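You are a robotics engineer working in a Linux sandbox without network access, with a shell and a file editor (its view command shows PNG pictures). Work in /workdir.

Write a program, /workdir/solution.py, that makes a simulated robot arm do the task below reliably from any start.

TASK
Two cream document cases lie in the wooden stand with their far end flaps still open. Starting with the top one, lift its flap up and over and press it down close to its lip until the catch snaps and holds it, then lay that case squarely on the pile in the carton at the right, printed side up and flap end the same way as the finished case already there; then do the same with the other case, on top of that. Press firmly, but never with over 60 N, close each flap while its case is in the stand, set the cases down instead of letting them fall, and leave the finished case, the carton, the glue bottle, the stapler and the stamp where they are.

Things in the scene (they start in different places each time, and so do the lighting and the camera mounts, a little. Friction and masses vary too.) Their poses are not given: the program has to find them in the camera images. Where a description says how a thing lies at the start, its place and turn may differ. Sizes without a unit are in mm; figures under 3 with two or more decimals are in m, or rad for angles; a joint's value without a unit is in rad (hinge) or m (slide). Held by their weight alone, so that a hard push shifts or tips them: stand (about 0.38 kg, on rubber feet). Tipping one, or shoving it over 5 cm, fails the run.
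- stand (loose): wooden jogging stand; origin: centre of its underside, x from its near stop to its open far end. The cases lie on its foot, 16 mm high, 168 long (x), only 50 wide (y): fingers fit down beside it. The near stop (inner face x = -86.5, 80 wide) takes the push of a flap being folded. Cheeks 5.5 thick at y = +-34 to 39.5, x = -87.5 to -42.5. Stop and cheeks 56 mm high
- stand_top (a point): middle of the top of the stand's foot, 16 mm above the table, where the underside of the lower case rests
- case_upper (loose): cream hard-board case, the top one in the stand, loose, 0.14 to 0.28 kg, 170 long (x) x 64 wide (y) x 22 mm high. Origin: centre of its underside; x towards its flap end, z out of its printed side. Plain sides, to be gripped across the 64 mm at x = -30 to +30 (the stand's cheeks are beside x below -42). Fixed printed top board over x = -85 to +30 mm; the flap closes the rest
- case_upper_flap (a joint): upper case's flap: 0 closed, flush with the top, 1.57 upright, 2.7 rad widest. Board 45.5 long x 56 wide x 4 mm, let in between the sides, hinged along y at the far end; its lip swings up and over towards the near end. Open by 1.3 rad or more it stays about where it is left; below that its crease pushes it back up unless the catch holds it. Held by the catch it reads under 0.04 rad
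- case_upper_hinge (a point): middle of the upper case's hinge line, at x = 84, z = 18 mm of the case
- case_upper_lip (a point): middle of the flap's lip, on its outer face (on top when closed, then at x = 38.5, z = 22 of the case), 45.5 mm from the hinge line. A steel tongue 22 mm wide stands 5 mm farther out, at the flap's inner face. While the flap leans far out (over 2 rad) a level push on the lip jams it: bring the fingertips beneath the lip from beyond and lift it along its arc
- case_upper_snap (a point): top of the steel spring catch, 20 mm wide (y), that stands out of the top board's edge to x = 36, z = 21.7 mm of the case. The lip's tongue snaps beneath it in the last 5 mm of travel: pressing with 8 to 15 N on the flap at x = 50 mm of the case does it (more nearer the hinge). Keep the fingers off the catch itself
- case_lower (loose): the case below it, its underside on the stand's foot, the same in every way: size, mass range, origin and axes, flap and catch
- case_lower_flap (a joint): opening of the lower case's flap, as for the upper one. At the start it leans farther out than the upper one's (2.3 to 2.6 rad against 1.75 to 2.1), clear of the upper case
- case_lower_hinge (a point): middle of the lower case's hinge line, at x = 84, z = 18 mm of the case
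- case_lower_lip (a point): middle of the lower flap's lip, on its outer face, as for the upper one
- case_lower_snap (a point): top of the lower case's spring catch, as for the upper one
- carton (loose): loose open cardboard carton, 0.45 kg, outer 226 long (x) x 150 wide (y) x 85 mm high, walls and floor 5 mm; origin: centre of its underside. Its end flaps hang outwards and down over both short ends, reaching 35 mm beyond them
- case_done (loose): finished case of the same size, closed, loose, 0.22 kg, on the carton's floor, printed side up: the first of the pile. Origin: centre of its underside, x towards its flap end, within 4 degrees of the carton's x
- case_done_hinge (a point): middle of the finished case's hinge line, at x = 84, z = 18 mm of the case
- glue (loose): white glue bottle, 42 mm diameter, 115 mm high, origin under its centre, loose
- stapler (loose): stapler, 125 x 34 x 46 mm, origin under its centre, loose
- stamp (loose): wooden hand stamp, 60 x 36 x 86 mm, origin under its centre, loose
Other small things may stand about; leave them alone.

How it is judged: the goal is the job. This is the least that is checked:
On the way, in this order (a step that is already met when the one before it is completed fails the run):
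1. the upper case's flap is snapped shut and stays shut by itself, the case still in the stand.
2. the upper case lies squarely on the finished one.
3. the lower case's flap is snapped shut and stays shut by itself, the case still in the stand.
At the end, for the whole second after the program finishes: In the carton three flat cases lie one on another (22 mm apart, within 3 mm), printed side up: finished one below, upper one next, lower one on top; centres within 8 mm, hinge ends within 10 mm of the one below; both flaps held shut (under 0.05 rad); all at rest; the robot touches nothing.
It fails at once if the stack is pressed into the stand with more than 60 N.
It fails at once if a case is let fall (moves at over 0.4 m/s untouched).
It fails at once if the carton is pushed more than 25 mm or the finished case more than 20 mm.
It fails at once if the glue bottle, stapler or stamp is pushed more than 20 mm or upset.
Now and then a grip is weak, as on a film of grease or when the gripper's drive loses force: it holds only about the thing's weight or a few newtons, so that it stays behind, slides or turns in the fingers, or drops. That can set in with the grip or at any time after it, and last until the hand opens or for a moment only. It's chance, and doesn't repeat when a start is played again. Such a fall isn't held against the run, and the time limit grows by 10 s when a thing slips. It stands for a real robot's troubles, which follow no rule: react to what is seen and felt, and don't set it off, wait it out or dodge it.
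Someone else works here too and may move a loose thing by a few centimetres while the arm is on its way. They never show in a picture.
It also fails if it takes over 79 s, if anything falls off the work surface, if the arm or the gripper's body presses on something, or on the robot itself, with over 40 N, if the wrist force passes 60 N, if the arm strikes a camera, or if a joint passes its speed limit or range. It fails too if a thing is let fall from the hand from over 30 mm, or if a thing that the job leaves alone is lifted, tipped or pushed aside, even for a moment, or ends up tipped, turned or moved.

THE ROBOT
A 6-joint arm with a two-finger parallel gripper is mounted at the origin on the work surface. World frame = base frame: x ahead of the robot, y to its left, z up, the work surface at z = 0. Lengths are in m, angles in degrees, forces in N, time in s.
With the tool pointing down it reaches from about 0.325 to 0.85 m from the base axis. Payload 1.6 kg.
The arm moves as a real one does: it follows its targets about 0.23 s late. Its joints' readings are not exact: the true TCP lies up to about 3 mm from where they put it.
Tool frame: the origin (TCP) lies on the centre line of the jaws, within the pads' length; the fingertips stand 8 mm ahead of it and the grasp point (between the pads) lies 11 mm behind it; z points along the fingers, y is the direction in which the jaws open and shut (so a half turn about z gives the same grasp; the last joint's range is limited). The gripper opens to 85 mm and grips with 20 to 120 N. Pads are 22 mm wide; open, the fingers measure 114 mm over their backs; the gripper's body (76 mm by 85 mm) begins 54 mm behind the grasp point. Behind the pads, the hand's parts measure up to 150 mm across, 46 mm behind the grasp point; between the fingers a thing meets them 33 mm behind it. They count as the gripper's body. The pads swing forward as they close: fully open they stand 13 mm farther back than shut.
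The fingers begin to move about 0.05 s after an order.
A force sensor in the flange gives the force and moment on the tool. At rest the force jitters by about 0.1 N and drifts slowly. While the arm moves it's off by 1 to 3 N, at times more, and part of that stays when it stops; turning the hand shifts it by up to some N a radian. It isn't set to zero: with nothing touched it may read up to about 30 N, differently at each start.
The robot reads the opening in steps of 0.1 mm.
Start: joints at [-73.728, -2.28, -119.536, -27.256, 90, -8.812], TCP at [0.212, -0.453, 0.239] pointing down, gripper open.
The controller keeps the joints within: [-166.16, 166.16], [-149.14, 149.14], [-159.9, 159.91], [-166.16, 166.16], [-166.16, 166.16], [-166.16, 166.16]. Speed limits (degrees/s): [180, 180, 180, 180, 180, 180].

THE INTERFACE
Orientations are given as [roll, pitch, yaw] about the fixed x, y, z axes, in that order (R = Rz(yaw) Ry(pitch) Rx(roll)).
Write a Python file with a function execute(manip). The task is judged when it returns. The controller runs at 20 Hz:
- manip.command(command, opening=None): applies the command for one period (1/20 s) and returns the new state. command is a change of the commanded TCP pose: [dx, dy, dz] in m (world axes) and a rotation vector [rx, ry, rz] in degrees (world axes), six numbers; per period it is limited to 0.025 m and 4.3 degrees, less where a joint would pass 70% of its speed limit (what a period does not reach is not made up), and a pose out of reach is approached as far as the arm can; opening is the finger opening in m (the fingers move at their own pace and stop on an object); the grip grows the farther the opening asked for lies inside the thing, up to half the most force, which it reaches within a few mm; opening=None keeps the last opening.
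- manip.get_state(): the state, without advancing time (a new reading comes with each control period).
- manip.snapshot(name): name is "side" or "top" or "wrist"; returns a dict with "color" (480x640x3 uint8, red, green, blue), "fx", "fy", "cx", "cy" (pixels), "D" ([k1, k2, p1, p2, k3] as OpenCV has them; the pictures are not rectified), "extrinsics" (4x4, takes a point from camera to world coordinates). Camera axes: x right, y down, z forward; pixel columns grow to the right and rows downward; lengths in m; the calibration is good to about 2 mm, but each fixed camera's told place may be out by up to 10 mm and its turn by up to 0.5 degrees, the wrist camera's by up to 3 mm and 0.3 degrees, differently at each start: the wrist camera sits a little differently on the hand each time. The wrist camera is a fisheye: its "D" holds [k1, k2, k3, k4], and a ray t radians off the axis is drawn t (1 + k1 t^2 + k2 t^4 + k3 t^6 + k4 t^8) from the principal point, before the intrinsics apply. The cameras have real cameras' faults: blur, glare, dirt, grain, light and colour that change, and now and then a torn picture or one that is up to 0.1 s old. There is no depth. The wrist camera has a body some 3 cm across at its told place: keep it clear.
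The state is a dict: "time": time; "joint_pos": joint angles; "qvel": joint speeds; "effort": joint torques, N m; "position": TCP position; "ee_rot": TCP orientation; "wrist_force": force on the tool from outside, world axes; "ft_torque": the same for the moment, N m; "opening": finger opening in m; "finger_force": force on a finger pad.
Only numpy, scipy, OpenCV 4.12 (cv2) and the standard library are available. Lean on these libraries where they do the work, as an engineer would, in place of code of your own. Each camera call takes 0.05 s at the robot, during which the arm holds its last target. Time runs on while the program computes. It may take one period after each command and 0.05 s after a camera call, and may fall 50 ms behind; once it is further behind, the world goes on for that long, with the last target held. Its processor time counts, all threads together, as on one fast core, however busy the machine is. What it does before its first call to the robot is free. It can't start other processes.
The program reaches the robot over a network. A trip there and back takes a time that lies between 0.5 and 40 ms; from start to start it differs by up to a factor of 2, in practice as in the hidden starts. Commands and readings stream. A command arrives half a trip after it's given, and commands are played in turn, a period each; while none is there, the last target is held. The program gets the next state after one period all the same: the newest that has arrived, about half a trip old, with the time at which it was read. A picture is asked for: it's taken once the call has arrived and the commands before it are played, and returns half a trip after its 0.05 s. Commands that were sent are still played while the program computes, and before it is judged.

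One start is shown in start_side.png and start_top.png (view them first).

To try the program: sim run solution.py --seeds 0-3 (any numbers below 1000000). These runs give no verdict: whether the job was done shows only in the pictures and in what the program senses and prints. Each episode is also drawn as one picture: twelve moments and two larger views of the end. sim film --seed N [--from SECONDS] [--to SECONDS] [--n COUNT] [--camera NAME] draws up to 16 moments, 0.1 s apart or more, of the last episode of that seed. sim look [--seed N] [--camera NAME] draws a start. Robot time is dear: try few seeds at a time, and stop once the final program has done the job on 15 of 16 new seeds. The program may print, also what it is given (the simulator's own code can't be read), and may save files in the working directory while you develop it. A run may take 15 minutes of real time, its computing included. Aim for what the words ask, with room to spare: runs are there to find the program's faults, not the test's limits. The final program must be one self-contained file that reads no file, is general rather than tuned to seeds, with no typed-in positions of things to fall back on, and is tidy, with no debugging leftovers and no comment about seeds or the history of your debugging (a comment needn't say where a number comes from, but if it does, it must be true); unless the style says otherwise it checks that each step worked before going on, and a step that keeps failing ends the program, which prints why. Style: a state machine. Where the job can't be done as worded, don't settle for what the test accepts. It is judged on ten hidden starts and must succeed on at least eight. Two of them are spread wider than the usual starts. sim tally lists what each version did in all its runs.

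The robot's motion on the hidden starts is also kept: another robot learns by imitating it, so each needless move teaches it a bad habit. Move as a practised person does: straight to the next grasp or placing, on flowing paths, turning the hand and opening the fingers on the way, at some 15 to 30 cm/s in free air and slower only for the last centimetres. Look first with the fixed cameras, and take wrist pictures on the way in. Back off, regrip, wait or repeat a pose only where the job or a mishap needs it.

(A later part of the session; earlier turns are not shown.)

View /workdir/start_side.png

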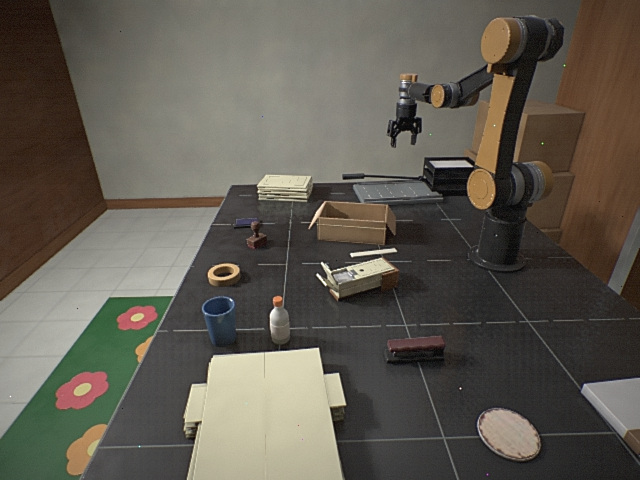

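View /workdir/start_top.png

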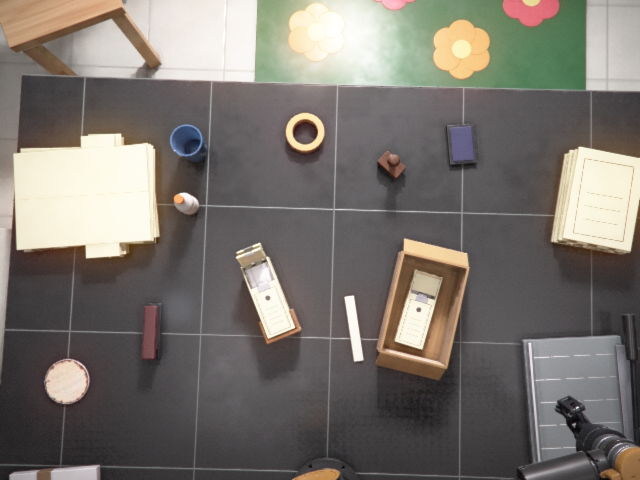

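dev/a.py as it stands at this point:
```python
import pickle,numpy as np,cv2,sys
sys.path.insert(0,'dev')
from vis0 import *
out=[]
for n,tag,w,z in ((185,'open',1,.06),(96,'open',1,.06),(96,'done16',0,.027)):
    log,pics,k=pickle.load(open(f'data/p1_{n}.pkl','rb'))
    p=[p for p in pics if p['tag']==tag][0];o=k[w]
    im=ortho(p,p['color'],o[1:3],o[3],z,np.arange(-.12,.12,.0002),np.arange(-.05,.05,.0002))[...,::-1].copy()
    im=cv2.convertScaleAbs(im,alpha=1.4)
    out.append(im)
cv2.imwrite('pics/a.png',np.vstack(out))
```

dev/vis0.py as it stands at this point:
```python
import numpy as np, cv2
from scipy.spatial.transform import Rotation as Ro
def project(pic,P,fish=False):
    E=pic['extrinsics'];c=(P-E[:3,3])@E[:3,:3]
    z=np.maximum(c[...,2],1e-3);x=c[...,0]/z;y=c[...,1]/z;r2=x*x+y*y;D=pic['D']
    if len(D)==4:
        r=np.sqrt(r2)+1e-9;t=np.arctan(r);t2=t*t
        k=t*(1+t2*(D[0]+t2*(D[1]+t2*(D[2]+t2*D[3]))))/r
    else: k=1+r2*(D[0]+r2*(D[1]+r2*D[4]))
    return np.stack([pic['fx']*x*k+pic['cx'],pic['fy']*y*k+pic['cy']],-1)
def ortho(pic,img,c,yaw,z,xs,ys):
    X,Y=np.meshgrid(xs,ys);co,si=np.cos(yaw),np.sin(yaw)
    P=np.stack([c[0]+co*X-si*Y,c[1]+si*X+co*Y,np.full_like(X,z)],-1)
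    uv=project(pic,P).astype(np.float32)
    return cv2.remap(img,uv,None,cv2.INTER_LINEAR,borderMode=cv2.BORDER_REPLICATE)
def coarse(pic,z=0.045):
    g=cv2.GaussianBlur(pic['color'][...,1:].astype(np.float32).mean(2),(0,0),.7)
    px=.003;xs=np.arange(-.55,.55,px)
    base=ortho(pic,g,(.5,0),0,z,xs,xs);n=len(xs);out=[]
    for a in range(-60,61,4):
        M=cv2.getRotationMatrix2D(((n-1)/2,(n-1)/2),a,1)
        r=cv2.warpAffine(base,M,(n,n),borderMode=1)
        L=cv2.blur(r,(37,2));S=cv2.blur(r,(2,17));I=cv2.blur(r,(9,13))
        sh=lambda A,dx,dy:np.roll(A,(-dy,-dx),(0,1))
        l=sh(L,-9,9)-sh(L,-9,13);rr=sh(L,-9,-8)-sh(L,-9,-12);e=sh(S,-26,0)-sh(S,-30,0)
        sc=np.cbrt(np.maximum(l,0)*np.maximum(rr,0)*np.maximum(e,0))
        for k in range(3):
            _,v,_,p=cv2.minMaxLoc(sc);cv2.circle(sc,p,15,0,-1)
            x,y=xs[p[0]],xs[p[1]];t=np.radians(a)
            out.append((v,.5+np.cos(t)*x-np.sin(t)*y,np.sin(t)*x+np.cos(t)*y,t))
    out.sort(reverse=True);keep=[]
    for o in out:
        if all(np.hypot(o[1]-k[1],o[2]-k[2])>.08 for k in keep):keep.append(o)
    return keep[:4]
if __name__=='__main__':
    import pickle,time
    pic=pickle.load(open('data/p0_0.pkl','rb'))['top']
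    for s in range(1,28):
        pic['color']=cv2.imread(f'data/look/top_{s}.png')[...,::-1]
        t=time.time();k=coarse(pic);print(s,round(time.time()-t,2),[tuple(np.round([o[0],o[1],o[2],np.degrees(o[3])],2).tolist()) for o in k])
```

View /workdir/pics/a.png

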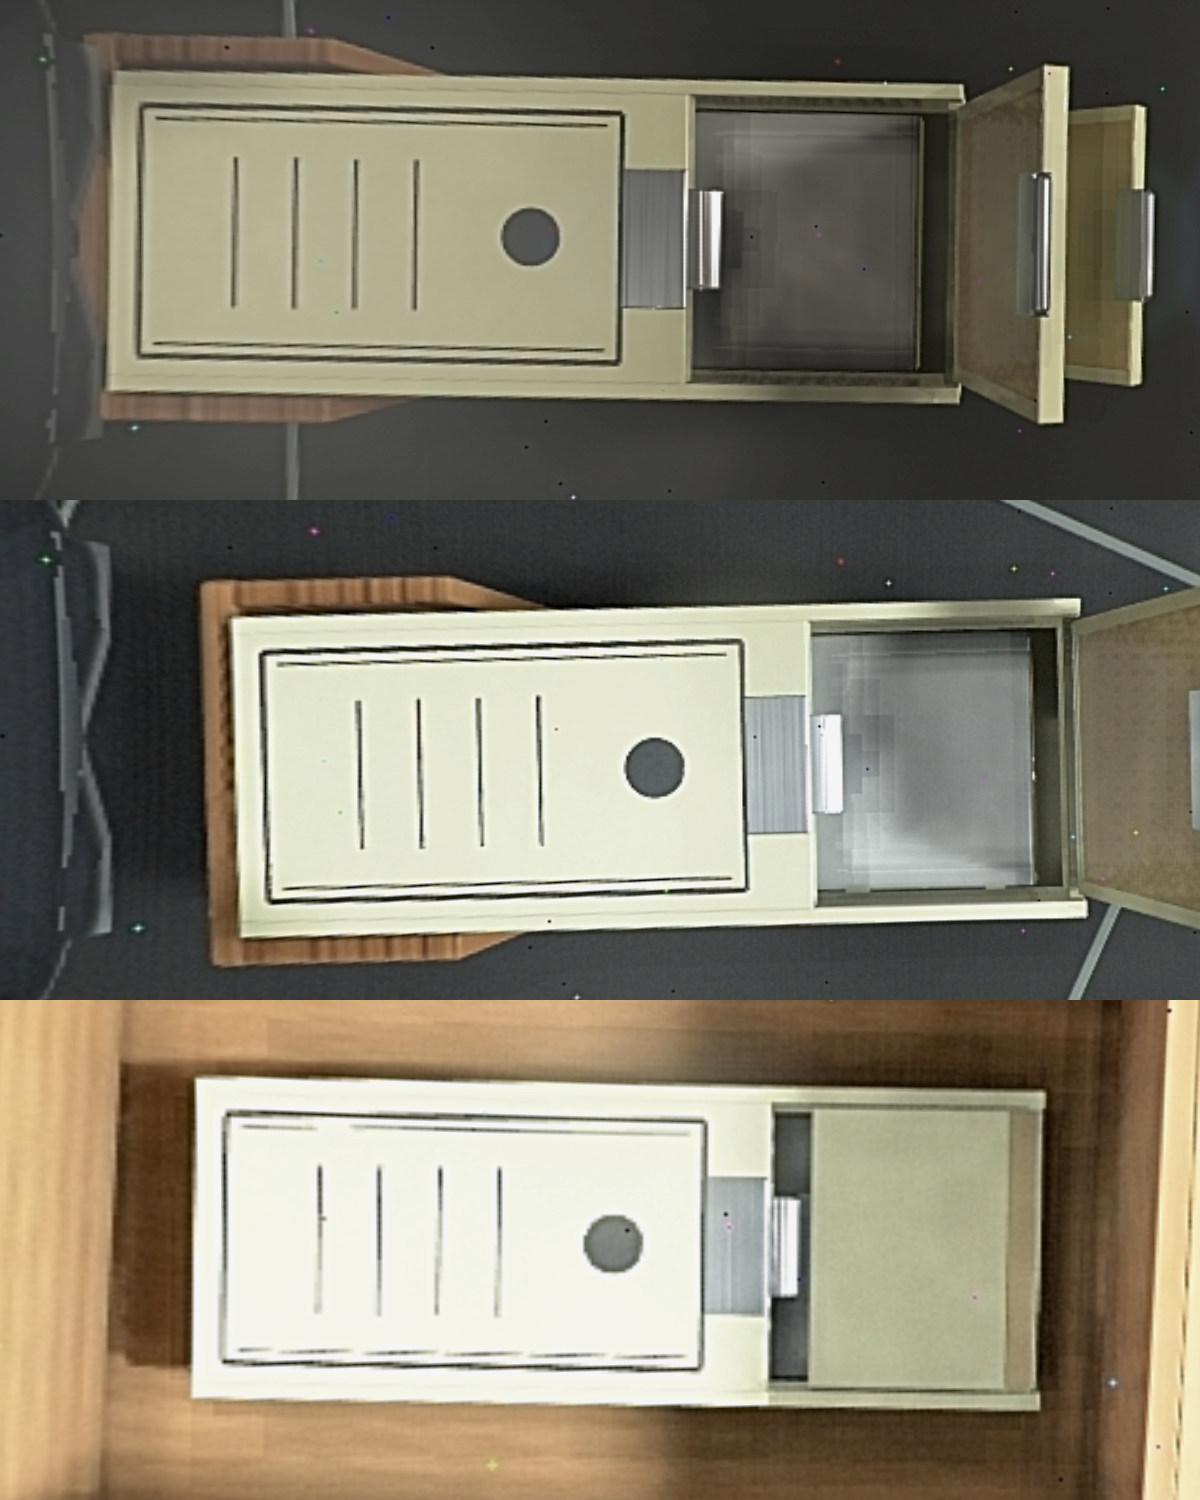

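```bash
cd /workdir; for s in $(seq 28 99); do f=$(sim look --seed $s --camera top | awk '{print $2}'); mv $f data/look/top_$s.png; done
cat > dev/vision.py <<'E'
from dataclasses import dataclass

import cv2
import numpy as np
from scipy.spatial.transform import Rotation

MM = 1e-3


# --------------------------------------------------------------------------- poses

def pose(x=0.0, y=0.0, z=0.0, roll=0.0, pitch=0.0, yaw=0.0):
    """4x4 transform from a position and fixed-axis angles (rad)."""
    T = np.eye(4)
    T[:3, :3] = Rotation.from_euler("xyz", [roll, pitch, yaw]).as_matrix()
    T[:3, 3] = x, y, z
    return T


def coords(T):
    """The six numbers that pose() turns into T."""
    return np.r_[T[:3, 3], Rotation.from_matrix(T[:3, :3]).as_euler("xyz")]


def transform(T, points):
    return np.asarray(points) @ T[:3, :3].T + T[:3, 3]


def inverse(T):
    return np.linalg.inv(T)


def tilt(T):
    """Angle between a pose's z axis and the vertical."""
    return float(np.arccos(np.clip(T[2, 2], -1, 1)))


# --------------------------------------------------------------------------- vision

STEP, DARK_LINE, ANY_STEP = range(3)


def stroke(a, b, kind=STEP, spacing=4.0):
    """Samples (x, y, nx, ny, kind) from a to b (mm). A STEP is brighter on its left."""
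    a, b = np.array(a, float), np.array(b, float)
    length = np.linalg.norm(b - a)
    count = max(2, round(length / spacing))
    points = a + np.outer((np.arange(count) + 0.5) / count, b - a)
    left = np.array([a[1] - b[1], b[0] - a[0]]) / length
    return np.c_[points * MM, np.tile(np.r_[left, kind], (count, 1))]


def dark_disc(x, y, radius, count=16):
    turn = np.arange(count) * 2 * np.pi / count
    out = np.c_[np.cos(turn), np.sin(turn)]
    return np.c_[([x, y] + radius * out) * MM, out, np.full(count, STEP)]


class Outline:
    """The edges and lines in a thing's top face, which lies `height` above its origin."""

    def __init__(self, height, channels, strokes):
        rows = np.vstack(strokes)
        self.height = height
        self.channels = np.float32([channels])
        self.points = np.c_[rows[:, :2], np.full(len(rows), height)]
        self.normals = np.c_[rows[:, 2:4], np.zeros(len(rows))]
        self.kinds = rows[:, 4].astype(int)
        self.radius = np.linalg.norm(rows[:, :2], axis=1).max()

    def template(self, yaw, cell, half):
        """Expected brightness gradient when turned by yaw, on a grid of 2 * half + 1 cells."""
        steps = self.kinds == STEP
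        turn = np.array([[np.cos(yaw), np.sin(yaw)], [-np.sin(yaw), np.cos(yaw)]])
        at = np.rint(self.points[steps, :2] @ turn / cell).astype(int) + half
        image = np.zeros((2 * half + 1, 2 * half + 1, 2), np.float32)
        np.add.at(image, (at[:, 1], at[:, 0]), self.normals[steps, :2] @ turn / steps.sum())
        return image


CASE = Outline(0.022, (0.0, 0.5, 0.5), [
    stroke((-83, -32), (83, -32), spacing=6), stroke((83, 32), (-83, 32), spacing=6),
    stroke((-85, 30), (-85, -30), spacing=3),
    stroke((30, -27), (30, -13), spacing=2.5), stroke((30, 13), (30, 27), spacing=2.5),
    dark_disc(-1, 0, 6),
    stroke((-77, -25), (15, -25), DARK_LINE, 6), stroke((-77, 25), (15, 25), DARK_LINE, 6),
    stroke((-79, -21), (-79, 21), DARK_LINE, 5),
    stroke((17, -24), (17, -16), DARK_LINE), stroke((17, 16), (17, 24), DARK_LINE),
    *(stroke((x, -13), (x, 13), DARK_LINE, 7) for x in (-60, -48, -36, -24))])

CARTON = Outline(0.085, (0.6, 0.4, 0.0), [
    stroke((-110, -75), (110, -75), spacing=7), stroke((110, 75), (-110, 75), spacing=7),
    stroke((105, -70), (-105, -70), spacing=7), stroke((-105, 70), (105, 70), spacing=7),
    stroke((108, 67), (108, -67), spacing=5), stroke((-108, -67), (-108, 67), spacing=5)])


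@dataclass
class Sighting:
    pose: np.ndarray
    support: float    # share of the visible outline that the picture confirms
    spread: float     # how loosely the confirmed edges fix the position, in edge errors


class View:
    """One picture with its calibration; finds outlines in it."""

    def __init__(self, shot, opening=None):
        self.shot = shot
        self.camera = np.array(shot["extrinsics"], float)
        self.colour = shot["color"].astype(np.float32)
        self.greys = {}
        self.clear = np.zeros(self.colour.shape[:2], np.uint8)
        self.clear[3:-3, 3:-3] = 1
        if opening is not None:     # wrist camera: blank out the fingers and the palm
            centre, gap = round(shot["cx"]), max(0, round(1300 * opening) - 4)
            self.clear[300:, :centre - gap] = self.clear[300:, centre + gap:] = 0
            self.clear[430:] = 0

    def grey(self, outline):
        if outline not in self.greys:
            mixed = cv2.transform(self.colour, outline.channels)
            self.greys[outline] = cv2.GaussianBlur(mixed, (0, 0), 0.7)
        return self.greys[outline]

    def project(self, points):
        """Pixels of world points, for an array of any shape."""
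        shot = self.shot
        local = transform(inverse(self.camera), points).astype(np.float32)
        xy = local[..., :2] / np.maximum(local[..., 2:], 1e-3)
        r2 = xy[..., 0] ** 2 + xy[..., 1] ** 2
        k = np.float32(shot["D"])
        if len(k) == 4:
            r = np.sqrt(r2) + 1e-9
            t = np.arctan(r)
            gain = t * np.polyval(np.r_[k[::-1], np.float32(1)], t * t) / r
        else:
            gain = 1 + r2 * (k[0] + r2 * (k[1] + r2 * k[4]))
        return xy * gain[..., None] * np.float32([shot["fx"], shot["fy"]]) + np.float32([shot["cx"], shot["cy"]])

    def sample(self, outline, points):
        """Brightness at a 2-D array of world points, and whether each is in clear view."""
        pixels = self.project(points)
        return (cv2.remap(self.grey(outline), pixels, None, cv2.INTER_LINEAR, borderMode=cv2.BORDER_REPLICATE),
                cv2.remap(self.clear, pixels, None, cv2.INTER_NEAREST) > 0)

    def pixel_size(self, T):
        return np.linalg.norm(T[:3, 3] - self.camera[:3, 3]) / self.shot["fx"]

    def hide(self, corners):
        """Blank out the convex body with these world corners."""
        corners = np.asarray(corners)
        along = np.linspace(0, 1, 5)[:, None, None, None]
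        cloud = (corners[:, None] * along + corners[None] * (1 - along)).reshape(-1, 3)
        cv2.fillConvexPoly(self.clear, cv2.convexHull(self.project(cloud).astype(np.int32)), 0)

    def search(self, outline, guess, reach, yaws, cell=2 * MM, count=1):
        """Best (score, pose) matches in the guess's plane, within reach and turned by one of yaws."""
        half, margin = int(outline.radius / cell) + 1, int(reach / cell)
        axis = np.arange(-half - margin, half + margin + 1) * cell
        x, y = np.meshgrid(axis, axis)
        image, clear = self.sample(outline, transform(guess, np.dstack([x, y, np.full_like(x, outline.height)])))
        image = cv2.GaussianBlur(image, (0, 0), 0.9)
        slope = np.dstack([cv2.Sobel(image, -1, 1, 0), cv2.Sobel(image, -1, 0, 1)]) / 8
        slope *= (clear / (np.hypot(slope[..., 0], slope[..., 1]) + 4))[..., None]
        scores = np.array([cv2.matchTemplate(slope, outline.template(yaw, cell, half), cv2.TM_CCORR) for yaw in yaws])
        best, turn = scores.max(0), scores.argmax(0)
        found = []
        for _ in range(count):
            _, score, _, (i, j) = cv2.minMaxLoc(best)
            found.append((score, guess @ pose((i - margin) * cell, (j - margin) * cell, yaw=yaws[turn[j, i]])))
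            cv2.circle(best, (i, j), int(0.03 / cell), -1, -1)
        return found

    def edge_offsets(self, outline, T, unit, span):
        """For each outline sample: offset of the edge along its normal, its strength, its visibility."""
        offsets = np.arange(-span - 2, span + 3) * unit
        normals = outline.normals
        tangents = normals[:, [1, 0, 2]] * [-1, 1, 0]
        grid = (outline.points[:, None, None] + normals[:, None, None] * offsets[:, None, None]
                + tangents[:, None, None] * np.array([-1.2, 0, 1.2])[:, None] * MM)
        values, clear = self.sample(outline, transform(T, grid.reshape(len(grid), -1, 3)))
        profile = np.median(values.reshape(len(grid), -1, 3), axis=2)
        rise = profile[:, 3:-1] - profile[:, 1:-3]
        dip = np.minimum(profile[:, 4:], profile[:, :-4]) - profile[:, 2:-2]
        response = np.where(outline.kinds[:, None] == DARK_LINE, dip, rise)
        nearness = 1 - 0.4 * np.linspace(-1, 1, response.shape[1]) ** 2
        peak = (response * nearness)[:, 1:-1].argmax(1) + 1
        rows = np.arange(len(grid))
        before, top, after = (response[rows, peak + i] for i in (-1, 0, 1))
        shift = np.clip(0.5 * (after - before) / np.maximum(2 * top - before - after, 1e-3), -1, 1)
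        return (peak + shift - span) * unit, np.maximum(top, 0), clear.all(1)

    def fit(self, outline, guess, free_height=4 * MM, free_tilt=1e-4):
        """Refine a pose until the outline lies on the picture's edges.

        free_height and free_tilt say how far height and tilt may be expected to differ from the guess.
        """
        pixel = self.pixel_size(guess)
        unit = max(0.8 * pixel, 0.4 * MM)
        usable = (outline.kinds != DARK_LINE) | (pixel < 1.2 * MM)
        stiffness = (unit / np.array([0.05, 0.05, free_height, free_tilt, free_tilt, 0.5])) ** 2
        T, moved = guess, np.zeros(6)
        for span in (max(3, round(4 * MM / unit)), 4, 3, 3):
            offset, strength, clear = self.edge_offsets(outline, T, unit, span)
            rays = outline.points - transform(inverse(T), self.camera[:3, 3])
            lever = outline.normals.copy()
            lever[:, 2] = -np.sum(outline.normals * rays, axis=1) / rays[:, 2]
            jacobian = np.c_[lever, np.cross(outline.points, lever)]
            trust = (clear & usable) * strength ** 2 / (strength ** 2 + 25)
            change = np.zeros(6)
            for width in (span, 0.5 * span, 1.0, 0.7):
                weight = trust / (1 + ((offset - jacobian @ change) / (width * unit)) ** 2) ** 2
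                normal = jacobian.T @ (jacobian * weight[:, None]) + np.diag(stiffness)
                change = np.linalg.solve(normal, jacobian.T @ (weight * offset) - stiffness * moved)
            moved += change
            T = T @ pose(*change)
        confirmed = (np.abs(offset - jacobian @ change) < unit) & (strength > 3)
        seen = clear & usable
        spread = np.sqrt(np.diag(np.linalg.inv(normal))[:2].max())
        return Sighting(T, confirmed[seen].sum() / max(seen.sum(), 30), spread)
E
cat > dev/t1.py <<'E'
import sys,pickle,time;sys.path.insert(0,'dev')
from vision import *
np.set_printoptions(precision=1,suppress=True,linewidth=200)
pic=pickle.load(open('data/p0_0.pkl','rb'))['top']
f=lambda T:coords(T)[[0,1,5]]*[1e3,1e3,57.3]
for s in range(1,100):
    pic['color']=cv2.imread(f'data/look/top_{s}.png')[...,::-1];t=time.time()
    v=View(pic);yaws=np.radians(np.arange(-76,77,4))
    c=v.search(CARTON,pose(.5,-.2),.3,yaws,4*MM,2)
    cs=v.fit(CARTON,c[0][1],1e-4)
    d=v.search(CASE,cs.pose@pose(z=.005),.03,np.radians(np.arange(-6,7,3)))
    ds=v.fit(CASE,d[0][1],1e-4)
    u=[q for q in v.search(CASE,pose(.5,.1,.038),.36,yaws,4*MM,4) if np.linalg.norm((q[1]-cs.pose)[:2,3])>.1]
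    us=v.fit(CASE,u[0][1],1e-4);t=time.time()-t
    print(s,'%.2f C %.2f %.2f s%.2f D %.2f s%.2f U %.2f %.2f s%.2f'%(t,c[0][0],c[1][0],cs.support,d[0][0],ds.support,u[0][0],u[1][0] if len(u)>1 else 0,us.support),f(cs.pose),f(inverse(cs.pose)@ds.pose),f(us.pose))
E
python3 dev/t1.py
```

```text
1 0.49 C 0.55 0.36 s0.79 D 0.83 s0.94 U 0.83 0.58 s0.79 [ 563.3 -192.9    8.5] [-6.9 -3.3 -1.5] [399.3 251.4  30.7]
2 0.49 C 0.50 0.34 s0.68 D 0.89 s1.00 U 0.85 0.55 s0.80 [ 483.5 -159.    22.2] [-12.   -4.4   0.2] [449.2 208.   -0.5]
3 0.50 C 0.59 0.35 s0.84 D 0.87 s0.93 U 0.86 0.60 s1.00 [ 570.8 -311.    11.1] [ 0.9 -4.7  3.2] [448.4  56.   -6.1]
4 0.49 C 0.58 0.33 s0.85 D 0.88 s1.00 U 0.82 0.57 s0.99 [ 530.3 -224.8    6.9] [-12.    1.9   3.2] [570.7  -6.5 -20.9]
5 0.48 C 0.52 0.30 s0.74 D 0.87 s0.96 U 0.81 0.57 s0.65 [ 424.2 -142.5   -9.7] [-2.5 -7.4 -1.3] [496.1 266.2   4.4]
6 0.48 C 0.53 0.32 s0.55 D 0.86 s0.99 U 0.83 0.62 s0.88 [ 449.6 -163.4  -17.3] [ 8.6 -0.8 -2.6] [466.2 -14.1 -16.2]
7 0.50 C 0.61 0.33 s0.66 D 0.88 s0.91 U 0.85 0.63 s0.99 [ 464.7 -174.8   16.9] [-5.5  9.7 -2.4] [509.2 244.1  -6.1]
8 0.49 C 0.54 0.35 s0.70 D 0.87 s1.00 U 0.86 0.58 s0.86 [ 494.3 -325.8   -7.5] [ 2.8  4.5 -2.2] [484.9 213.5  12.4]
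9 0.49 C 0.60 0.35 s0.71 D 0.85 s0.86 U 0.79 0.55 s0.65 [ 601.2 -208.9   21. ] [-9.6  5.7  2.2] [446.9 140.   10. ]
10 0.44 C 0.59 0.32 s0.76 D 0.89 s0.98 U 0.81 0.54 s0.92 [ 599.7 -115.7   25.9] [-5.6  7.9  2.5] [606.2  99.4 -14.5]
11 0.45 C 0.36 0.31 s0.65 D 0.73 s0.92 U 0.75 0.52 s0.76 [ 478.2 -312.6   -9.5] [ 9.2  1.4 -2.3] [535.   92.2 -26. ]
12 0.49 C 0.56 0.35 s0.80 D 0.86 s0.98 U 0.83 0.60 s0.75 [ 541.2 -170.6    5.9] [-5.2 -4.2  3.1] [479.8 199.5  -3.9]
13 0.49 C 0.50 0.37 s0.90 D 0.86 s0.99 U 0.81 0.54 s0.98 [ 492.4 -346.2  -14.7] [8.3 0.7 2. ] [558.2  81.2 -16.9]
14 0.49 C 0.53 0.36 s0.76 D 0.88 s1.00 U 0.80 0.58 s0.65 [ 422.3 -172.7   -4.7] [ 3.6 -2.8  2.9] [558.3 220.2  29. ]
15 0.50 C 0.59 0.35 s0.69 D 0.89 s1.00 U 0.82 0.59 s0.79 [ 451.7 -140.5   12.3] [-7.2  8.9  2.9] [601.3 119.  -15.4]
16 0.51 C 0.60 0.32 s0.80 D 0.88 s1.00 U 0.81 0.56 s0.79 [ 525.4 -188.7    8.6] [-2.8 -4.9 -1.3] [380.2 201.2  16. ]
17 0.46 C 0.59 0.30 s0.83 D 0.87 s0.95 U 0.85 0.57 s0.79 [ 549.3 -327.9    9.4] [-15.9  -6.7  -0.2] [523.3 132.   -0.2]
18 0.49 C 0.62 0.35 s0.79 D 0.86 s0.70 U 0.75 0.56 s0.64 [ 506.3 -393.5    9.5] [-5.6  2.   1.6] [564.   92.6 -25.4]
19 0.46 C 0.57 0.33 s0.89 D 0.88 s0.99 U 0.85 0.60 s1.00 [ 502.2 -254.4  -13.8] [ 3.7  9.  -3. ] [393.3 239.3  -7.7]
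20 0.49 C 0.57 0.31 s0.38 D 0.88 s0.95 U 0.84 0.63 s0.98 [ 426.5 -217.4  -27.9] [-2.8 -6.2  0.8] [585.7  49.5  -8.5]
21 0.50 C 0.52 0.30 s0.84 D 0.87 s1.00 U 0.79 0.56 s0.95 [ 536.2 -291.9    4.4] [11.  -1.1  1.1] [531.4  30.4 -24.5]
22 0.51 C 0.50 0.33 s0.57 D 0.84 s0.67 U 0.79 0.57 s0.75 [ 469.4 -339.7   -9.2] [-5.9  6.6 -2.3] [524.3 165.3  22.8]
23 0.50 C 0.48 0.31 s0.52 D 0.84 s0.97 U 0.81 0.56 s0.98 [ 448.5 -217.5   -6.1] [-3.3  5.8  1. ] [492.1  43.3 -26.4]
24 0.41 C 0.54 0.32 s0.76 D 0.88 s0.97 U 0.79 0.59 s1.00 [ 454.8 -327.4  -25.8] [-3.2 -5.3 -0.5] [514.3  24.3  -3.5]
25 0.46 C 0.51 0.30 s0.68 D 0.88 s0.96 U 0.81 0.53 s0.97 [ 421.  -263.3   -9.6] [-11.6  -1.3  -2.4] [571.6 -29.2 -16.4]
26 0.49 C 0.51 0.32 s0.56 D 0.89 s0.95 U 0.81 0.56 s0.97 [ 403.5 -243.7   13.2] [0.5 8.7 2.9] [492.6  83.7  13.9]
27 0.46 C 0.56 0.33 s0.66 D 0.88 s1.00 U 0.86 0.60 s0.97 [ 525.4 -205.5  -13.6] [ 7.4 -0.   2.7] [517.9 169.    6.9]
28 0.61 C 0.55 0.37 s0.81 D 0.84 s0.98 U 0.85 0.53 s0.93 [ 420.1 -255.5   13.1] [-9.1 -9.9 -1. ] [531.4 159.5  -9.1]
29 0.53 C 0.53 0.30 s0.52 D 0.87 s0.73 U 0.80 0.54 s0.73 [ 507.6 -342.7  -12.9] [-13.5   7.9  -1.5] [546.4 204.    9.3]
30 0.79 C 0.62 0.39 s0.93 D 0.88 s0.86 U 0.83 0.60 s0.83 [ 591.9 -185.2   29.9] [-2.1  8.7  1. ] [426.4  86.3   1. ]
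31 0.78 C 0.42 0.35 s0.55 D 0.88 s0.94 U 0.84 0.60 s1.00 [ 529.4 -308.7   -0.3] [-14.2   8.8   0.3] [495.5  97.3   6.5]
32 0.58 C 0.52 0.29 s0.80 D 0.84 s0.99 U 0.80 0.54 s0.92 [ 508.3 -171.6    1.4] [-12.2  -5.3   2.9] [449.9 203.2  -0.2]
33 0.47 C 0.58 0.35 s0.70 D 0.86 s0.95 U 0.87 0.62 s0.81 [ 384.7 -288.9  -31.1] [-0.5 -1.3 -3.1] [417.8 177.3  -0.9]
34 0.45 C 0.53 0.30 s0.50 D 0.86 s1.00 U 0.81 0.59 s0.97 [ 526.6 -134.3   -6.9] [-1.5  9.4 -1.2] [487.4  90.5  -6.1]
35 0.36 C 0.63 0.34 s0.69 D 0.86 s0.70 U 0.81 0.56 s0.76 [ 367.2 -326.9  -15.7] [-1.3 -8.2 -2.5] [543.   76.4   5.2]
36 0.41 C 0.54 0.35 s0.77 D 0.87 s0.97 U 0.83 0.58 s1.00 [ 462.7 -227.9   -4.5] [-10.6   7.5   1. ] [444.5 119.7  -3.9]
37 0.48 C 0.57 0.33 s0.89 D 0.87 s0.68 U 0.80 0.54 s0.71 [ 599.  -258.9   17.8] [-13.7  -4.4   1.2] [562.3 177.5   3.4]
38 0.50 C 0.53 0.35 s0.99 D 0.87 s0.99 U 0.81 0.55 s0.97 [ 520.1 -346.4  -22.3] [-6.9  7.7  0.9] [497.  -47.   -5.1]
39 0.45 C 0.42 0.34 s0.62 D 0.87 s0.95 U 0.82 0.53 s0.84 [ 434.  -220.7    2.9] [-0.6 -6.4 -1.5] [408.  238.9  12.9]
40 0.40 C 0.49 0.28 s0.58 D 0.86 s1.00 U 0.82 0.58 s0.99 [ 442.3 -340.    -9.3] [ 7.  -6.5 -0.9] [522.7  46.  -32.6]
41 0.40 C 0.53 0.38 s0.86 D 0.85 s0.82 U 0.78 0.57 s0.83 [ 483.2 -259.2   -3.4] [ 4.1 -6.8  0.3] [595.7  48.6  -5.5]
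42 0.42 C 0.64 0.32 s0.77 D 0.87 s0.99 U 0.82 0.57 s0.99 [ 385.9 -217.    -7.9] [-0.4  5.1 -0.9] [569.3  36.5 -10.4]
43 0.45 C 0.59 0.33 s0.74 D 0.87 s0.87 U 0.83 0.56 s0.88 [ 376.8 -238.9    6.6] [-4.1  0.8  3. ] [486.5  80.5   6.9]
44 0.47 C 0.56 0.31 s0.84 D 0.87 s0.99 U 0.82 0.54 s0.99 [ 495.4 -280.3   29.6] [ 1.6 -5.5  2.5] [504.4  62.9  10.9]
45 0.48 C 0.69 0.35 s0.47 D 0.88 s0.76 U 0.79 0.56 s0.60 [ 505.2 -208.9    7.3] [  0.3 -10.   -2.5] [575.3  63.7   3.1]
46 0.50 C 0.58 0.36 s0.72 D 0.85 s1.00 U 0.87 0.63 s0.98 [ 454.5 -215.6   -6.2] [-8.3 -2.6  2.4] [539.9  -8.3  -1.6]
47 0.50 C 0.67 0.36 s0.68 D 0.83 s0.93 U 0.83 0.57 s0.92 [ 518.6 -243.5   11.5] [ 8.7 -7.2 -3.2] [503.   45.  -15.9]
48 0.49 C 0.59 0.34 s0.74 D 0.85 s0.90 U 0.86 0.57 s0.88 [ 580.2 -289.3   26. ] [ 4.6 -4.5  1.6] [425.8 170.8   4.2]
49 0.48 C 0.59 0.40 s0.81 D 0.87 s0.97 U 0.87 0.60 s0.98 [ 434.1 -193.4    7. ] [-1.7 -9.8 -0.7] [499.8  97.    0.3]
50 0.48 C 0.59 0.36 s0.59 D 0.86 s0.88 U 0.85 0.59 s0.71 [ 453.6 -134.5    6.7] [-14.1   2.2  -0.9] [494.5 151.1  16.7]
51 0.48 C 0.55 0.32 s0.68 D 0.85 s0.96 U 0.83 0.56 s0.96 [ 372.1 -215.7    7.5] [13.2  2.2  0.7] [412.3  78.  -19.6]
52 0.48 C 0.58 0.36 s0.66 D 0.87 s0.99 U 0.87 0.65 s0.86 [ 455.6 -257.3   -2.6] [ 0.4 -6.9  2.4] [432.1 198.4  -1.9]
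53 0.47 C 0.63 0.38 s0.83 D 0.88 s1.00 U 0.82 0.55 s0.79 [ 564.9 -172.2   19.4] [-9.1  6.9 -2.9] [490.7 212.3  18.4]
54 0.48 C 0.44 0.36 s0.66 D 0.88 s0.93 U 0.82 0.60 s0.70 [ 453.3 -312.8    1.9] [-15.4   4.6   2.1] [424.  201.4  22.8]
55 0.47 C 0.49 0.29 s0.52 D 0.87 s0.99 U 0.84 0.60 s0.80 [ 428.6 -307.5   -7.6] [ 5.  -1.8  0.5] [594.2 207.6 -14.9]
56 0.47 C 0.45 0.34 s0.73 D 0.85 s0.91 U 0.76 0.54 s0.79 [ 566.9 -253.9    1.2] [-7.5  4.4  0.6] [545.1  43.2   7.6]
57 0.47 C 0.57 0.37 s0.87 D 0.86 s0.98 U 0.87 0.59 s1.00 [ 536.4 -262.1    6.4] [-0.4  0.1  2.1] [527.2  19.5  -7.3]
58 0.43 C 0.52 0.32 s0.94 D 0.88 s0.99 U 0.78 0.55 s0.93 [ 385.8 -181.    28.7] [-3.1 -6.1 -3.3] [539.   45.6 -31.1]
59 0.48 C 0.59 0.30 s0.87 D 0.86 s0.98 U 0.86 0.61 s0.73 [ 441.6 -288.2  -18.3] [-5.6 -1.5 -2.5] [478.4 186.1  -0.3]
60 0.47 C 0.58 0.31 s0.68 D 0.86 s0.99 U 0.80 0.57 s0.99 [ 433.8 -276.9  -28.1] [ 0.4 -7.  -0.1] [565.4  81.3   8.6]
61 0.50 C 0.60 0.32 s0.63 D 0.86 s0.98 U 0.80 0.56 s0.95 [ 378.4 -199.4   -4.4] [-20.9  -8.9   3.1] [500.7 223.5  13.7]
62 0.47 C 0.52 0.29 s0.31 D 0.84 s0.98 U 0.86 0.55 s0.97 [ 394.6 -263.3  -19. ] [ 2.7  2.7 -1.2] [597.4 115.3 -20.8]
63 0.44 C 0.57 0.37 s0.64 D 0.82 s1.00 U 0.83 0.61 s0.90 [ 530.9 -219.2  -18.1] [ 6.4 -0.9  2.5] [455.8  98.2 -17.4]
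64 0.47 C 0.63 0.41 s0.59 D 0.84 s0.50 U 0.78 0.54 s0.58 [ 599.8 -238.9   14.8] [1.  2.3 3. ] [458.7  60.2  -9. ]
65 0.54 C 0.61 0.37 s0.36 D 0.84 s0.97 U 0.83 0.54 s0.69 [ 416.4 -151.9   -9.5] [ 8.8 -3.6  3.3] [481.7 168.2 -11.9]
66 0.54 C 0.50 0.34 s0.98 D 0.85 s0.88 U 0.83 0.61 s1.00 [ 538.1 -336.9   -9.2] [-1.7 -4.9  0.8] [456.2  19.5 -13.8]
67 0.53 C 0.65 0.33 s0.65 D 0.86 s0.98 U 0.84 0.57 s0.89 [ 506.6 -136.7   13.5] [-7.3 -2.5 -1.6] [479.5 168.4  -4.8]
68 0.49 C 0.66 0.39 s0.51 D 0.84 s0.78 U 0.81 0.57 s0.97 [ 526.6 -325.5   16. ] [-0.3  7.7 -3. ] [488.1 261.5  12.4]
69 0.49 C 0.57 0.31 s0.72 D 0.87 s0.98 U 0.85 0.58 s0.79 [ 456.9 -165.8    4.2] [-1.4 -8.1  0.5] [492.7 168.5  16.9]
70 0.48 C 0.58 0.31 s0.52 D 0.87 s0.98 U 0.82 0.51 s0.95 [ 383.7 -221.3  -21. ] [-16.9  -7.   -1.3] [566.9 188.   12.4]
71 0.50 C 0.50 0.31 s0.81 D 0.88 s1.00 U 0.80 0.55 s0.97 [ 510.  -274.    17.3] [-13.9  -7.   -2. ] [556.  103.9  10.8]
72 0.51 C 0.61 0.31 s0.82 D 0.79 s0.91 U 0.80 0.56 s0.96 [ 475.6 -268.9    9.2] [ 4.3 -5.7 -2.8] [566.1 -57.7 -27.1]
73 0.50 C 0.59 0.29 s0.59 D 0.86 s1.00 U 0.85 0.54 s0.99 [ 494.2 -342.3   -7.4] [ 7.4 -7.9 -3.4] [538.8  45.5  20.9]
74 0.54 C 0.58 0.31 s0.86 D 0.87 s0.96 U 0.81 0.58 s0.73 [ 490.7 -355.5    5.9] [-12.6  -5.3  -1. ] [405.5 127.8  15.1]
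75 0.50 C 0.50 0.31 s0.78 D 0.86 s1.00 U 0.84 0.56 s1.00 [ 596.8 -186.5   25.8] [-7.4  2.6  3.4] [568.9  54.8   7.8]
76 0.50 C 0.65 0.43 s0.78 D 0.86 s0.84 U 0.81 0.55 s0.76 [ 539.6 -243.1    7.3] [8.  9.2 2.4] [510.5 184.   12.1]
77 0.48 C 0.56 0.37 s0.63 D 0.88 s1.00 U 0.83 0.55 s0.99 [ 517.  -155.9    7.6] [ 4.5 -6.6 -1.1] [512.9 207.    2. ]
78 0.48 C 0.54 0.34 s0.84 D 0.85 s0.77 U 0.77 0.56 s0.58 [ 551.8 -268.   -10.5] [-3.2  9.6 -1.5] [476.2 245.9  17.9]
79 0.49 C 0.62 0.33 s0.68 D 0.84 s0.72 U 0.84 0.56 s0.84 [ 542.5 -330.8   22.4] [-8.1  8.5 -3.2] [454.5 135.2 -14.1]
80 0.48 C 0.60 0.33 s0.83 D 0.88 s0.99 U 0.86 0.62 s0.98 [ 598.7 -251.    18.7] [-0.8  4.4 -1. ] [452.6  75.7  11.5]
81 0.47 C 0.54 0.33 s0.97 D 0.86 s0.98 U 0.82 0.60 s0.79 [ 449.  -356.8  -33.1] [-1.  -5.4 -0.6] [412.1 176.5  27.4]
82 0.47 C 0.58 0.32 s0.81 D 0.88 s0.99 U 0.80 0.60 s0.99 [ 387.5 -292.1   -9.7] [-5.2 -2.  -0.3] [455.3  64.6   6.1]
83 0.46 C 0.69 0.36 s0.84 D 0.87 s0.98 U 0.78 0.58 s0.99 [ 532.7 -217.2   11.5] [-0.2  8.8 -2.3] [503.1  91.3  -2.4]
84 0.34 C 0.47 0.29 s0.61 D 0.88 s1.00 U 0.79 0.54 s0.98 [ 529.6 -166.3   -4.8] [-11.8   0.1   2.5] [576.  140.6   1.8]
85 0.32 C 0.59 0.32 s0.68 D 0.88 s1.00 U 0.85 0.64 s0.98 [ 549.8 -185.8   14.6] [-10.9  -3.8  -1.7] [414.9 173.   13.7]
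86 0.45 C 0.41 0.31 s1.00 D 0.87 s0.92 U 0.84 0.60 s0.99 [ 550.9 -285.    -0.6] [-7.6  6.8  2.3] [490.6  85.2 -10.5]
87 0.49 C 0.58 0.34 s0.88 D 0.87 s0.98 U 0.86 0.60 s0.90 [ 616.4 -196.3   -8.1] [-10.7  -1.   -2.2] [416.2 206.3   4.3]
88 0.49 C 0.52 0.31 s0.97 D 0.82 s1.00 U 0.83 0.52 s0.97 [ 534.3 -191.5    3.2] [10.  -3.6  2.8] [492.3  51.   -7.9]
89 0.50 C 0.59 0.35 s0.85 D 0.84 s0.94 U 0.82 0.57 s0.94 [ 501.8 -227.1   16.2] [-6.7 -3.1 -1.4] [468.6  54.2 -32.5]
90 0.47 C 0.56 0.31 s0.81 D 0.84 s0.99 U 0.83 0.60 s1.00 [ 504.2 -275.9    6. ] [ 4.2 -7.3 -1. ] [402.4 234.7   5.6]
91 0.48 C 0.55 0.33 s0.82 D 0.85 s0.73 U 0.78 0.57 s0.60 [ 417.9 -301.6  -21.7] [10.4 -2.7 -1.5] [547.8  43.2 -18.5]
92 0.49 C 0.58 0.34 s0.64 D 0.85 s0.99 U 0.85 0.59 s1.00 [ 435.1 -300.5  -33.7] [-0.9 -0.8  3.4] [550.   48.2  -3.2]
93 0.45 C 0.46 0.31 s0.99 D 0.88 s1.00 U 0.87 0.59 s0.91 [ 562.6 -149.7   -8.9] [10.2 -8.2  2.2] [417.2 177.2   0.3]
94 0.47 C 0.55 0.31 s0.86 D 0.87 s1.00 U 0.78 0.57 s0.75 [ 480.  -209.8  -11.8] [-7.6 -1.  -2.4] [572.8 180.6 -21. ]
95 0.50 C 0.69 0.39 s0.80 D 0.87 s0.91 U 0.81 0.59 s0.76 [ 501.  -175.6    3.5] [ 2.7  4.6 -3.2] [584.7  73.  -15.6]
96 0.48 C 0.57 0.34 s0.63 D 0.89 s0.99 U 0.81 0.58 s0.94 [ 514.1 -209.9  -21.2] [ 1.   4.6 -3.3] [496.1 217.6   8.9]
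97 0.50 C 0.46 0.27 s0.64 D 0.82 s1.00 U 0.80 0.52 s0.97 [ 409.6 -267.2  -29.7] [ 3.6 -0.8  0.3] [532.1  85.6  21. ]
98 0.43 C 0.55 0.30 s0.95 D 0.86 s1.00 U 0.81 0.60 s0.97 [ 591.9 -165.    12.6] [-5.4 -7.3 -1.6] [517.1  63.8 -26.7]
99 0.35 C 0.44 0.30 s0.60 D 0.88 s0.98 U 0.80 0.55 s0.97 [ 534.1 -220.9   -0.1] [ 7.9 -8.1  1.3] [512.9 188.1  22. ]
```

```bash
cd /workdir; cat > dev/t2.py <<'E'
import sys,pickle,time;sys.path.insert(0,'dev')
from vision import *
np.set_printoptions(precision=1,suppress=True,linewidth=200)
f=lambda T:coords(T)[[0,1,2,5]]*[1e3,1e3,1e3,57.3]
ims=[]
for n in (185,96):
    log,pics,k=pickle.load(open(f'data/p1_{n}.pkl','rb'))
    v=View(pics[0]);yaws=np.radians(np.arange(-76,77,4))
    C=v.fit(CARTON,v.search(CARTON,pose(.5,-.2),.3,yaws,4*MM,2)[0][1],1e-4).pose
    D=v.fit(CASE,v.search(CASE,C@pose(z=.005),.03,np.radians(np.arange(-6,7,3)))[0][1],1e-4).pose
    U=v.fit(CASE,v.search(CASE,pose(k[1][1],k[1][2],.038),.05,yaws)[0][1],1e-4).pose
    print('top',f(C),f(D),f(inverse(C)@D),f(U))
    for p in pics[1:]:
        t=time.time();v=View(p,p['s']['opening']);line=p['tag']
        for nm,o,T in (('C',CARTON,C),('D',CASE,D),('U',CASE,U)):
            sc,g=v.search(o,T,.05,np.radians(np.arange(-12,13,3)))[0];s=v.fit(o,g)
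            if sc>.2: line+=f' | {nm} {sc:.2f} {s.support:.2f} {s.spread:.2f} {f(s.pose)}'
            if nm=='C' and p['tag']=='done16':
                x,y=np.meshgrid(np.arange(-160,160,.3333),np.arange(-90,90,.3333))
                px=v.project(transform(s.pose,np.dstack([x,y,x*0+85])*MM))
                im=cv2.remap(p['color'][...,::-1].copy(),px,None,1)
                for q in o.points: cv2.circle(im,(int((q[0]*1e3+160)*3),int((q[1]*1e3+90)*3)),1,(255,0,0),-1)
                ims.append(im)
        print(line,round(time.time()-t,3))
cv2.imwrite('pics/a.png',np.vstack(ims))
E
python3 dev/t2.py
```

View /workdir/pics/a.png

```text
top [ 493.8 -186.2    0.    24.3] [ 493.2 -192.8    5.    24.4] [-3.3 -5.8  5.   0.1] [455.8 186.   38.    1.4]
start | D 0.22 0.54 2.41 [ 474.3 -244.5    3.6   23.8] 0.1
done16 | C 0.41 0.80 0.20 [ 478.1 -187.9   -0.8   24. ] | D 0.68 0.70 0.47 [ 479.9 -193.8    8.1   24.1] 0.208
mv | C 0.42 0.79 0.21 [ 483.6 -185.5   -0.7   24.2] | D 0.82 0.90 0.52 [ 479.3 -194.     7.2   24.4] 0.124
mv | C 0.47 0.73 0.26 [ 477.8 -188.1   -0.7   24.4] | D 0.64 0.65 0.53 [ 480.  -192.     9.8   24.5] | U 0.21 0.55 4.92 [501.9 147.   38.    1. ] 0.103
mv | C 0.25 0.69 1.96 [ 476.9 -187.2    0.5   23.9] | D 0.53 0.63 0.98 [ 480.  -189.3   11.6   24.9] | U 0.44 0.43 1.42 [445.9 175.8  47.6   1. ] 0.103
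mv | D 0.27 0.50 2.50 [ 495.2 -178.     5.2   24.9] | U 0.62 0.58 0.55 [442.9 180.4  41.9   1.7] 0.103
mv | U 0.88 0.91 0.48 [440.9 181.9  39.3   1.2] 0.101
up18 | U 0.87 0.93 0.45 [440.2 182.   38.2   0.9] 0.101
up16x70 | U 0.23 0.33 0.68 [502.2 183.4  38.4   0.9] 0.1
x130 0.1
low | U 0.40 0.56 0.39 [485.4 182.9  37.6   0.9] 0.1
touch | U 0.39 0.54 0.39 [486.5 183.3  37.7   1. ] 0.1
open | U 0.63 0.91 0.45 [441.  182.3  38.    0.9] 0.1
o64 | U 0.66 0.90 0.46 [441.  182.3  38.    0.9] 0.101
top [ 481.  -316.     0.    -8.6] [ 488.5 -315.5    5.   -10.8] [ 7.3  1.6  5.  -2.2] [530.8  93.7  38.  -24.6]
start | D 0.65 1.00 0.79 [ 496.3 -311.2    3.5  -11.3] 0.101
done16 | C 0.53 0.88 0.18 [ 486.6 -313.6   -1.5   -9.1] | D 0.88 1.00 0.34 [ 494.5 -314.     5.3  -11.1] 0.183
mv | C 0.60 0.89 0.20 [ 486.5 -313.6   -1.5   -8.9] | D 0.87 0.96 0.33 [ 494.7 -313.9    5.9  -10.8] 0.103
mv | C 0.62 0.64 0.27 [ 486.1 -313.5   -1.3   -8.7] | D 0.75 0.80 0.34 [ 494.6 -313.     6.4  -10.6] 0.105
mv | C 0.30 0.94 2.84 [ 485.5 -311.7    1.6   -8.3] | D 0.85 0.72 0.62 [ 494.2 -312.     6.5  -10.6] | U 0.50 0.69 1.13 [538.8  88.4  42.9 -25.1] 0.103
mv | C 0.22 0.69 62.23 [ 485.  -290.    -0.1   -8.3] | U 0.65 0.60 0.56 [538.3  91.1  43.  -24.7] 0.102
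mv | U 0.87 0.96 0.34 [536.9  93.9  38.8 -25.1] 0.101
up18 | U 0.86 1.00 0.35 [536.5  94.2  38.  -25.4] 0.103
up16x70 | U 0.33 0.46 0.71 [577.2  75.3  38.8 -25.4] 0.104
x130 0.099
low | U 0.53 0.89 0.38 [537.   94.5  37.7 -25.4] 0.1
touch | U 0.52 1.00 0.36 [538.2  94.5  37.5 -25.5] 0.102
open | U 0.86 0.93 0.35 [537.4  94.4  37.7 -25.3] 0.101
o64 | U 0.86 0.92 0.35 [537.4  94.4  37.7 -25.3] 0.103
```

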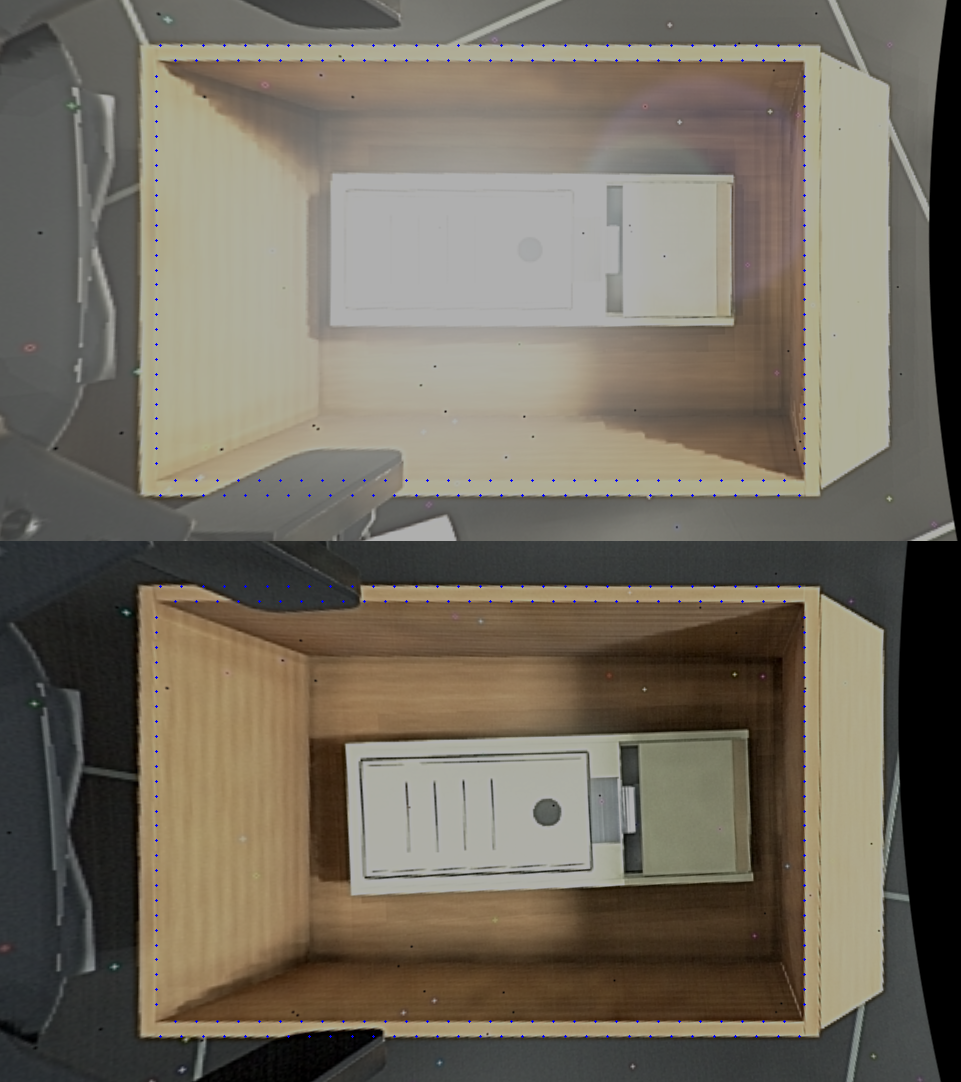

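```bash
cd /workdir; cat > dev/t3.py <<'E'
import sys,pickle,time;sys.path.insert(0,'dev')
from vision import *
np.set_printoptions(precision=0,suppress=True,linewidth=200)
pic=pickle.load(open('data/p0_0.pkl','rb'))['top']
res=[]
for s in range(1,100):
    pic['color']=cv2.imread(f'data/look/top_{s}.png')[...,::-1]
    v=View(pic);yaws=np.radians(np.arange(-40,41,4))
    C=v.search(CARTON,pose(.5,-.2),.3,yaws,4*MM,2)[0][1]
    u=[q for q in v.search(CASE,pose(.5,.1,.038),.25,yaws,4*MM,4) if np.linalg.norm((q[1]-C)[:2,3])>.1]
    U=v.fit(CASE,u[0][1],1e-4).pose
    c=cv2.GaussianBlur(v.colour,(0,0),2);o=(c[...,0]-c[...,2])+(c[...,0]-c[...,1]);m=np.zeros_like(o);m[165:260,150:260]=1
    j,i=np.unravel_index((o*m).argmax(),o.shape)
    d=v.camera[:3,:3]@[(i-pic['cx'])/pic['fx'],(j-pic['cy'])/pic['fy'],1];P=v.camera[:3,3]+d*(.11-v.camera[2,3])/d[2]
    g=transform(inverse(U),P)*1e3
    cy=np.linspace(-.113,.113,20);rim=transform(inverse(U)@C,np.c_[cy,cy*0+.075,cy*0])*1e3
    near=rim[(rim[:,0]>-20)&(rim[:,0]<170),1]
    res.append((np.hypot(g[0]-146,g[1]),s,g[:2],near.max() if len(near) else -999))
for r in sorted(res,key=lambda r:r[0])[:10]:print('glue',r[:3])
for r in sorted(res,key=lambda r:-r[3])[:8]:print('carton',r[1],r[3])
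import cProfile
log,pics,k=pickle.load(open(f'data/p1_96.pkl','rb'));p=pics[8]
def go():
  for i in range(20):
    v=View(p,.085);g=v.search(CASE,pose(.537,.094,.038,yaw=-.44),.05,np.radians(np.arange(-12,13,3)))[0][1];v.fit(CASE,g)
cv2.setNumThreads(1)
cProfile.run('go()','/tmp/pr');import pstats;pstats.Stats('/tmp/pr').sort_stats('tottime').print_stats(8)
E
python3 dev/t3.py
```

```text
glue (np.float64(68.97563716542813), 68, array([178.,  61.]))
glue (np.float64(80.47139131727198), 78, array([224.,  19.]))
glue (np.float64(83.01087359992661), 7, array([166.,  81.]))
glue (np.float64(84.92915301901625), 14, array([197.,  68.]))
glue (np.float64(94.71477012494032), 5, array([199.,  79.]))
glue (np.float64(110.3642287436605), 61, array([174., 107.]))
glue (np.float64(115.79023680898773), 96, array([178., 111.]))
glue (np.float64(119.15264452227288), 53, array([194., 109.]))
glue (np.float64(122.71627916062177), 54, array([267.,  19.]))
glue (np.float64(125.19976932878524), 16, array([258.,  56.]))
carton 6 -68.81504812580361
carton 98 -76.05623858012815
carton 10 -77.55828973791387
carton 4 -96.78664706756308
carton 72 -100.13638813428383
carton 89 -120.40124126746463
carton 75 -134.8646079625227
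carton 58 -135.67834443049944
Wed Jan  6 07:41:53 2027    /tmp/pr

         41624 function calls in 0.621 seconds

   Ordered by: internal time
   List reduced from 159 to 8 due to restriction <8>

   ncalls  tottime  percall  cumtime  percall filename:lineno(function)
      180    0.361    0.002    0.361    0.002 {matchTemplate}
      280    0.033    0.000    0.033    0.000 /workdir/dev/vision.py:25(transform)
      100    0.031    0.000    0.059    0.001 /workdir/dev/vision.py:125(project)
       80    0.021    0.000    0.101    0.001 /workdir/dev/vision.py:174(edge_offsets)
      200    0.016    0.000    0.016    0.000 {remap}
       40    0.015    0.000    0.015    0.000 {GaussianBlur}
     1060    0.013    0.000    0.013    0.000 {method 'astype' of 'numpy.ndarray' objects}
       20    0.013    0.001    0.144    0.007 /workdir/dev/vision.py:193(fit)
```

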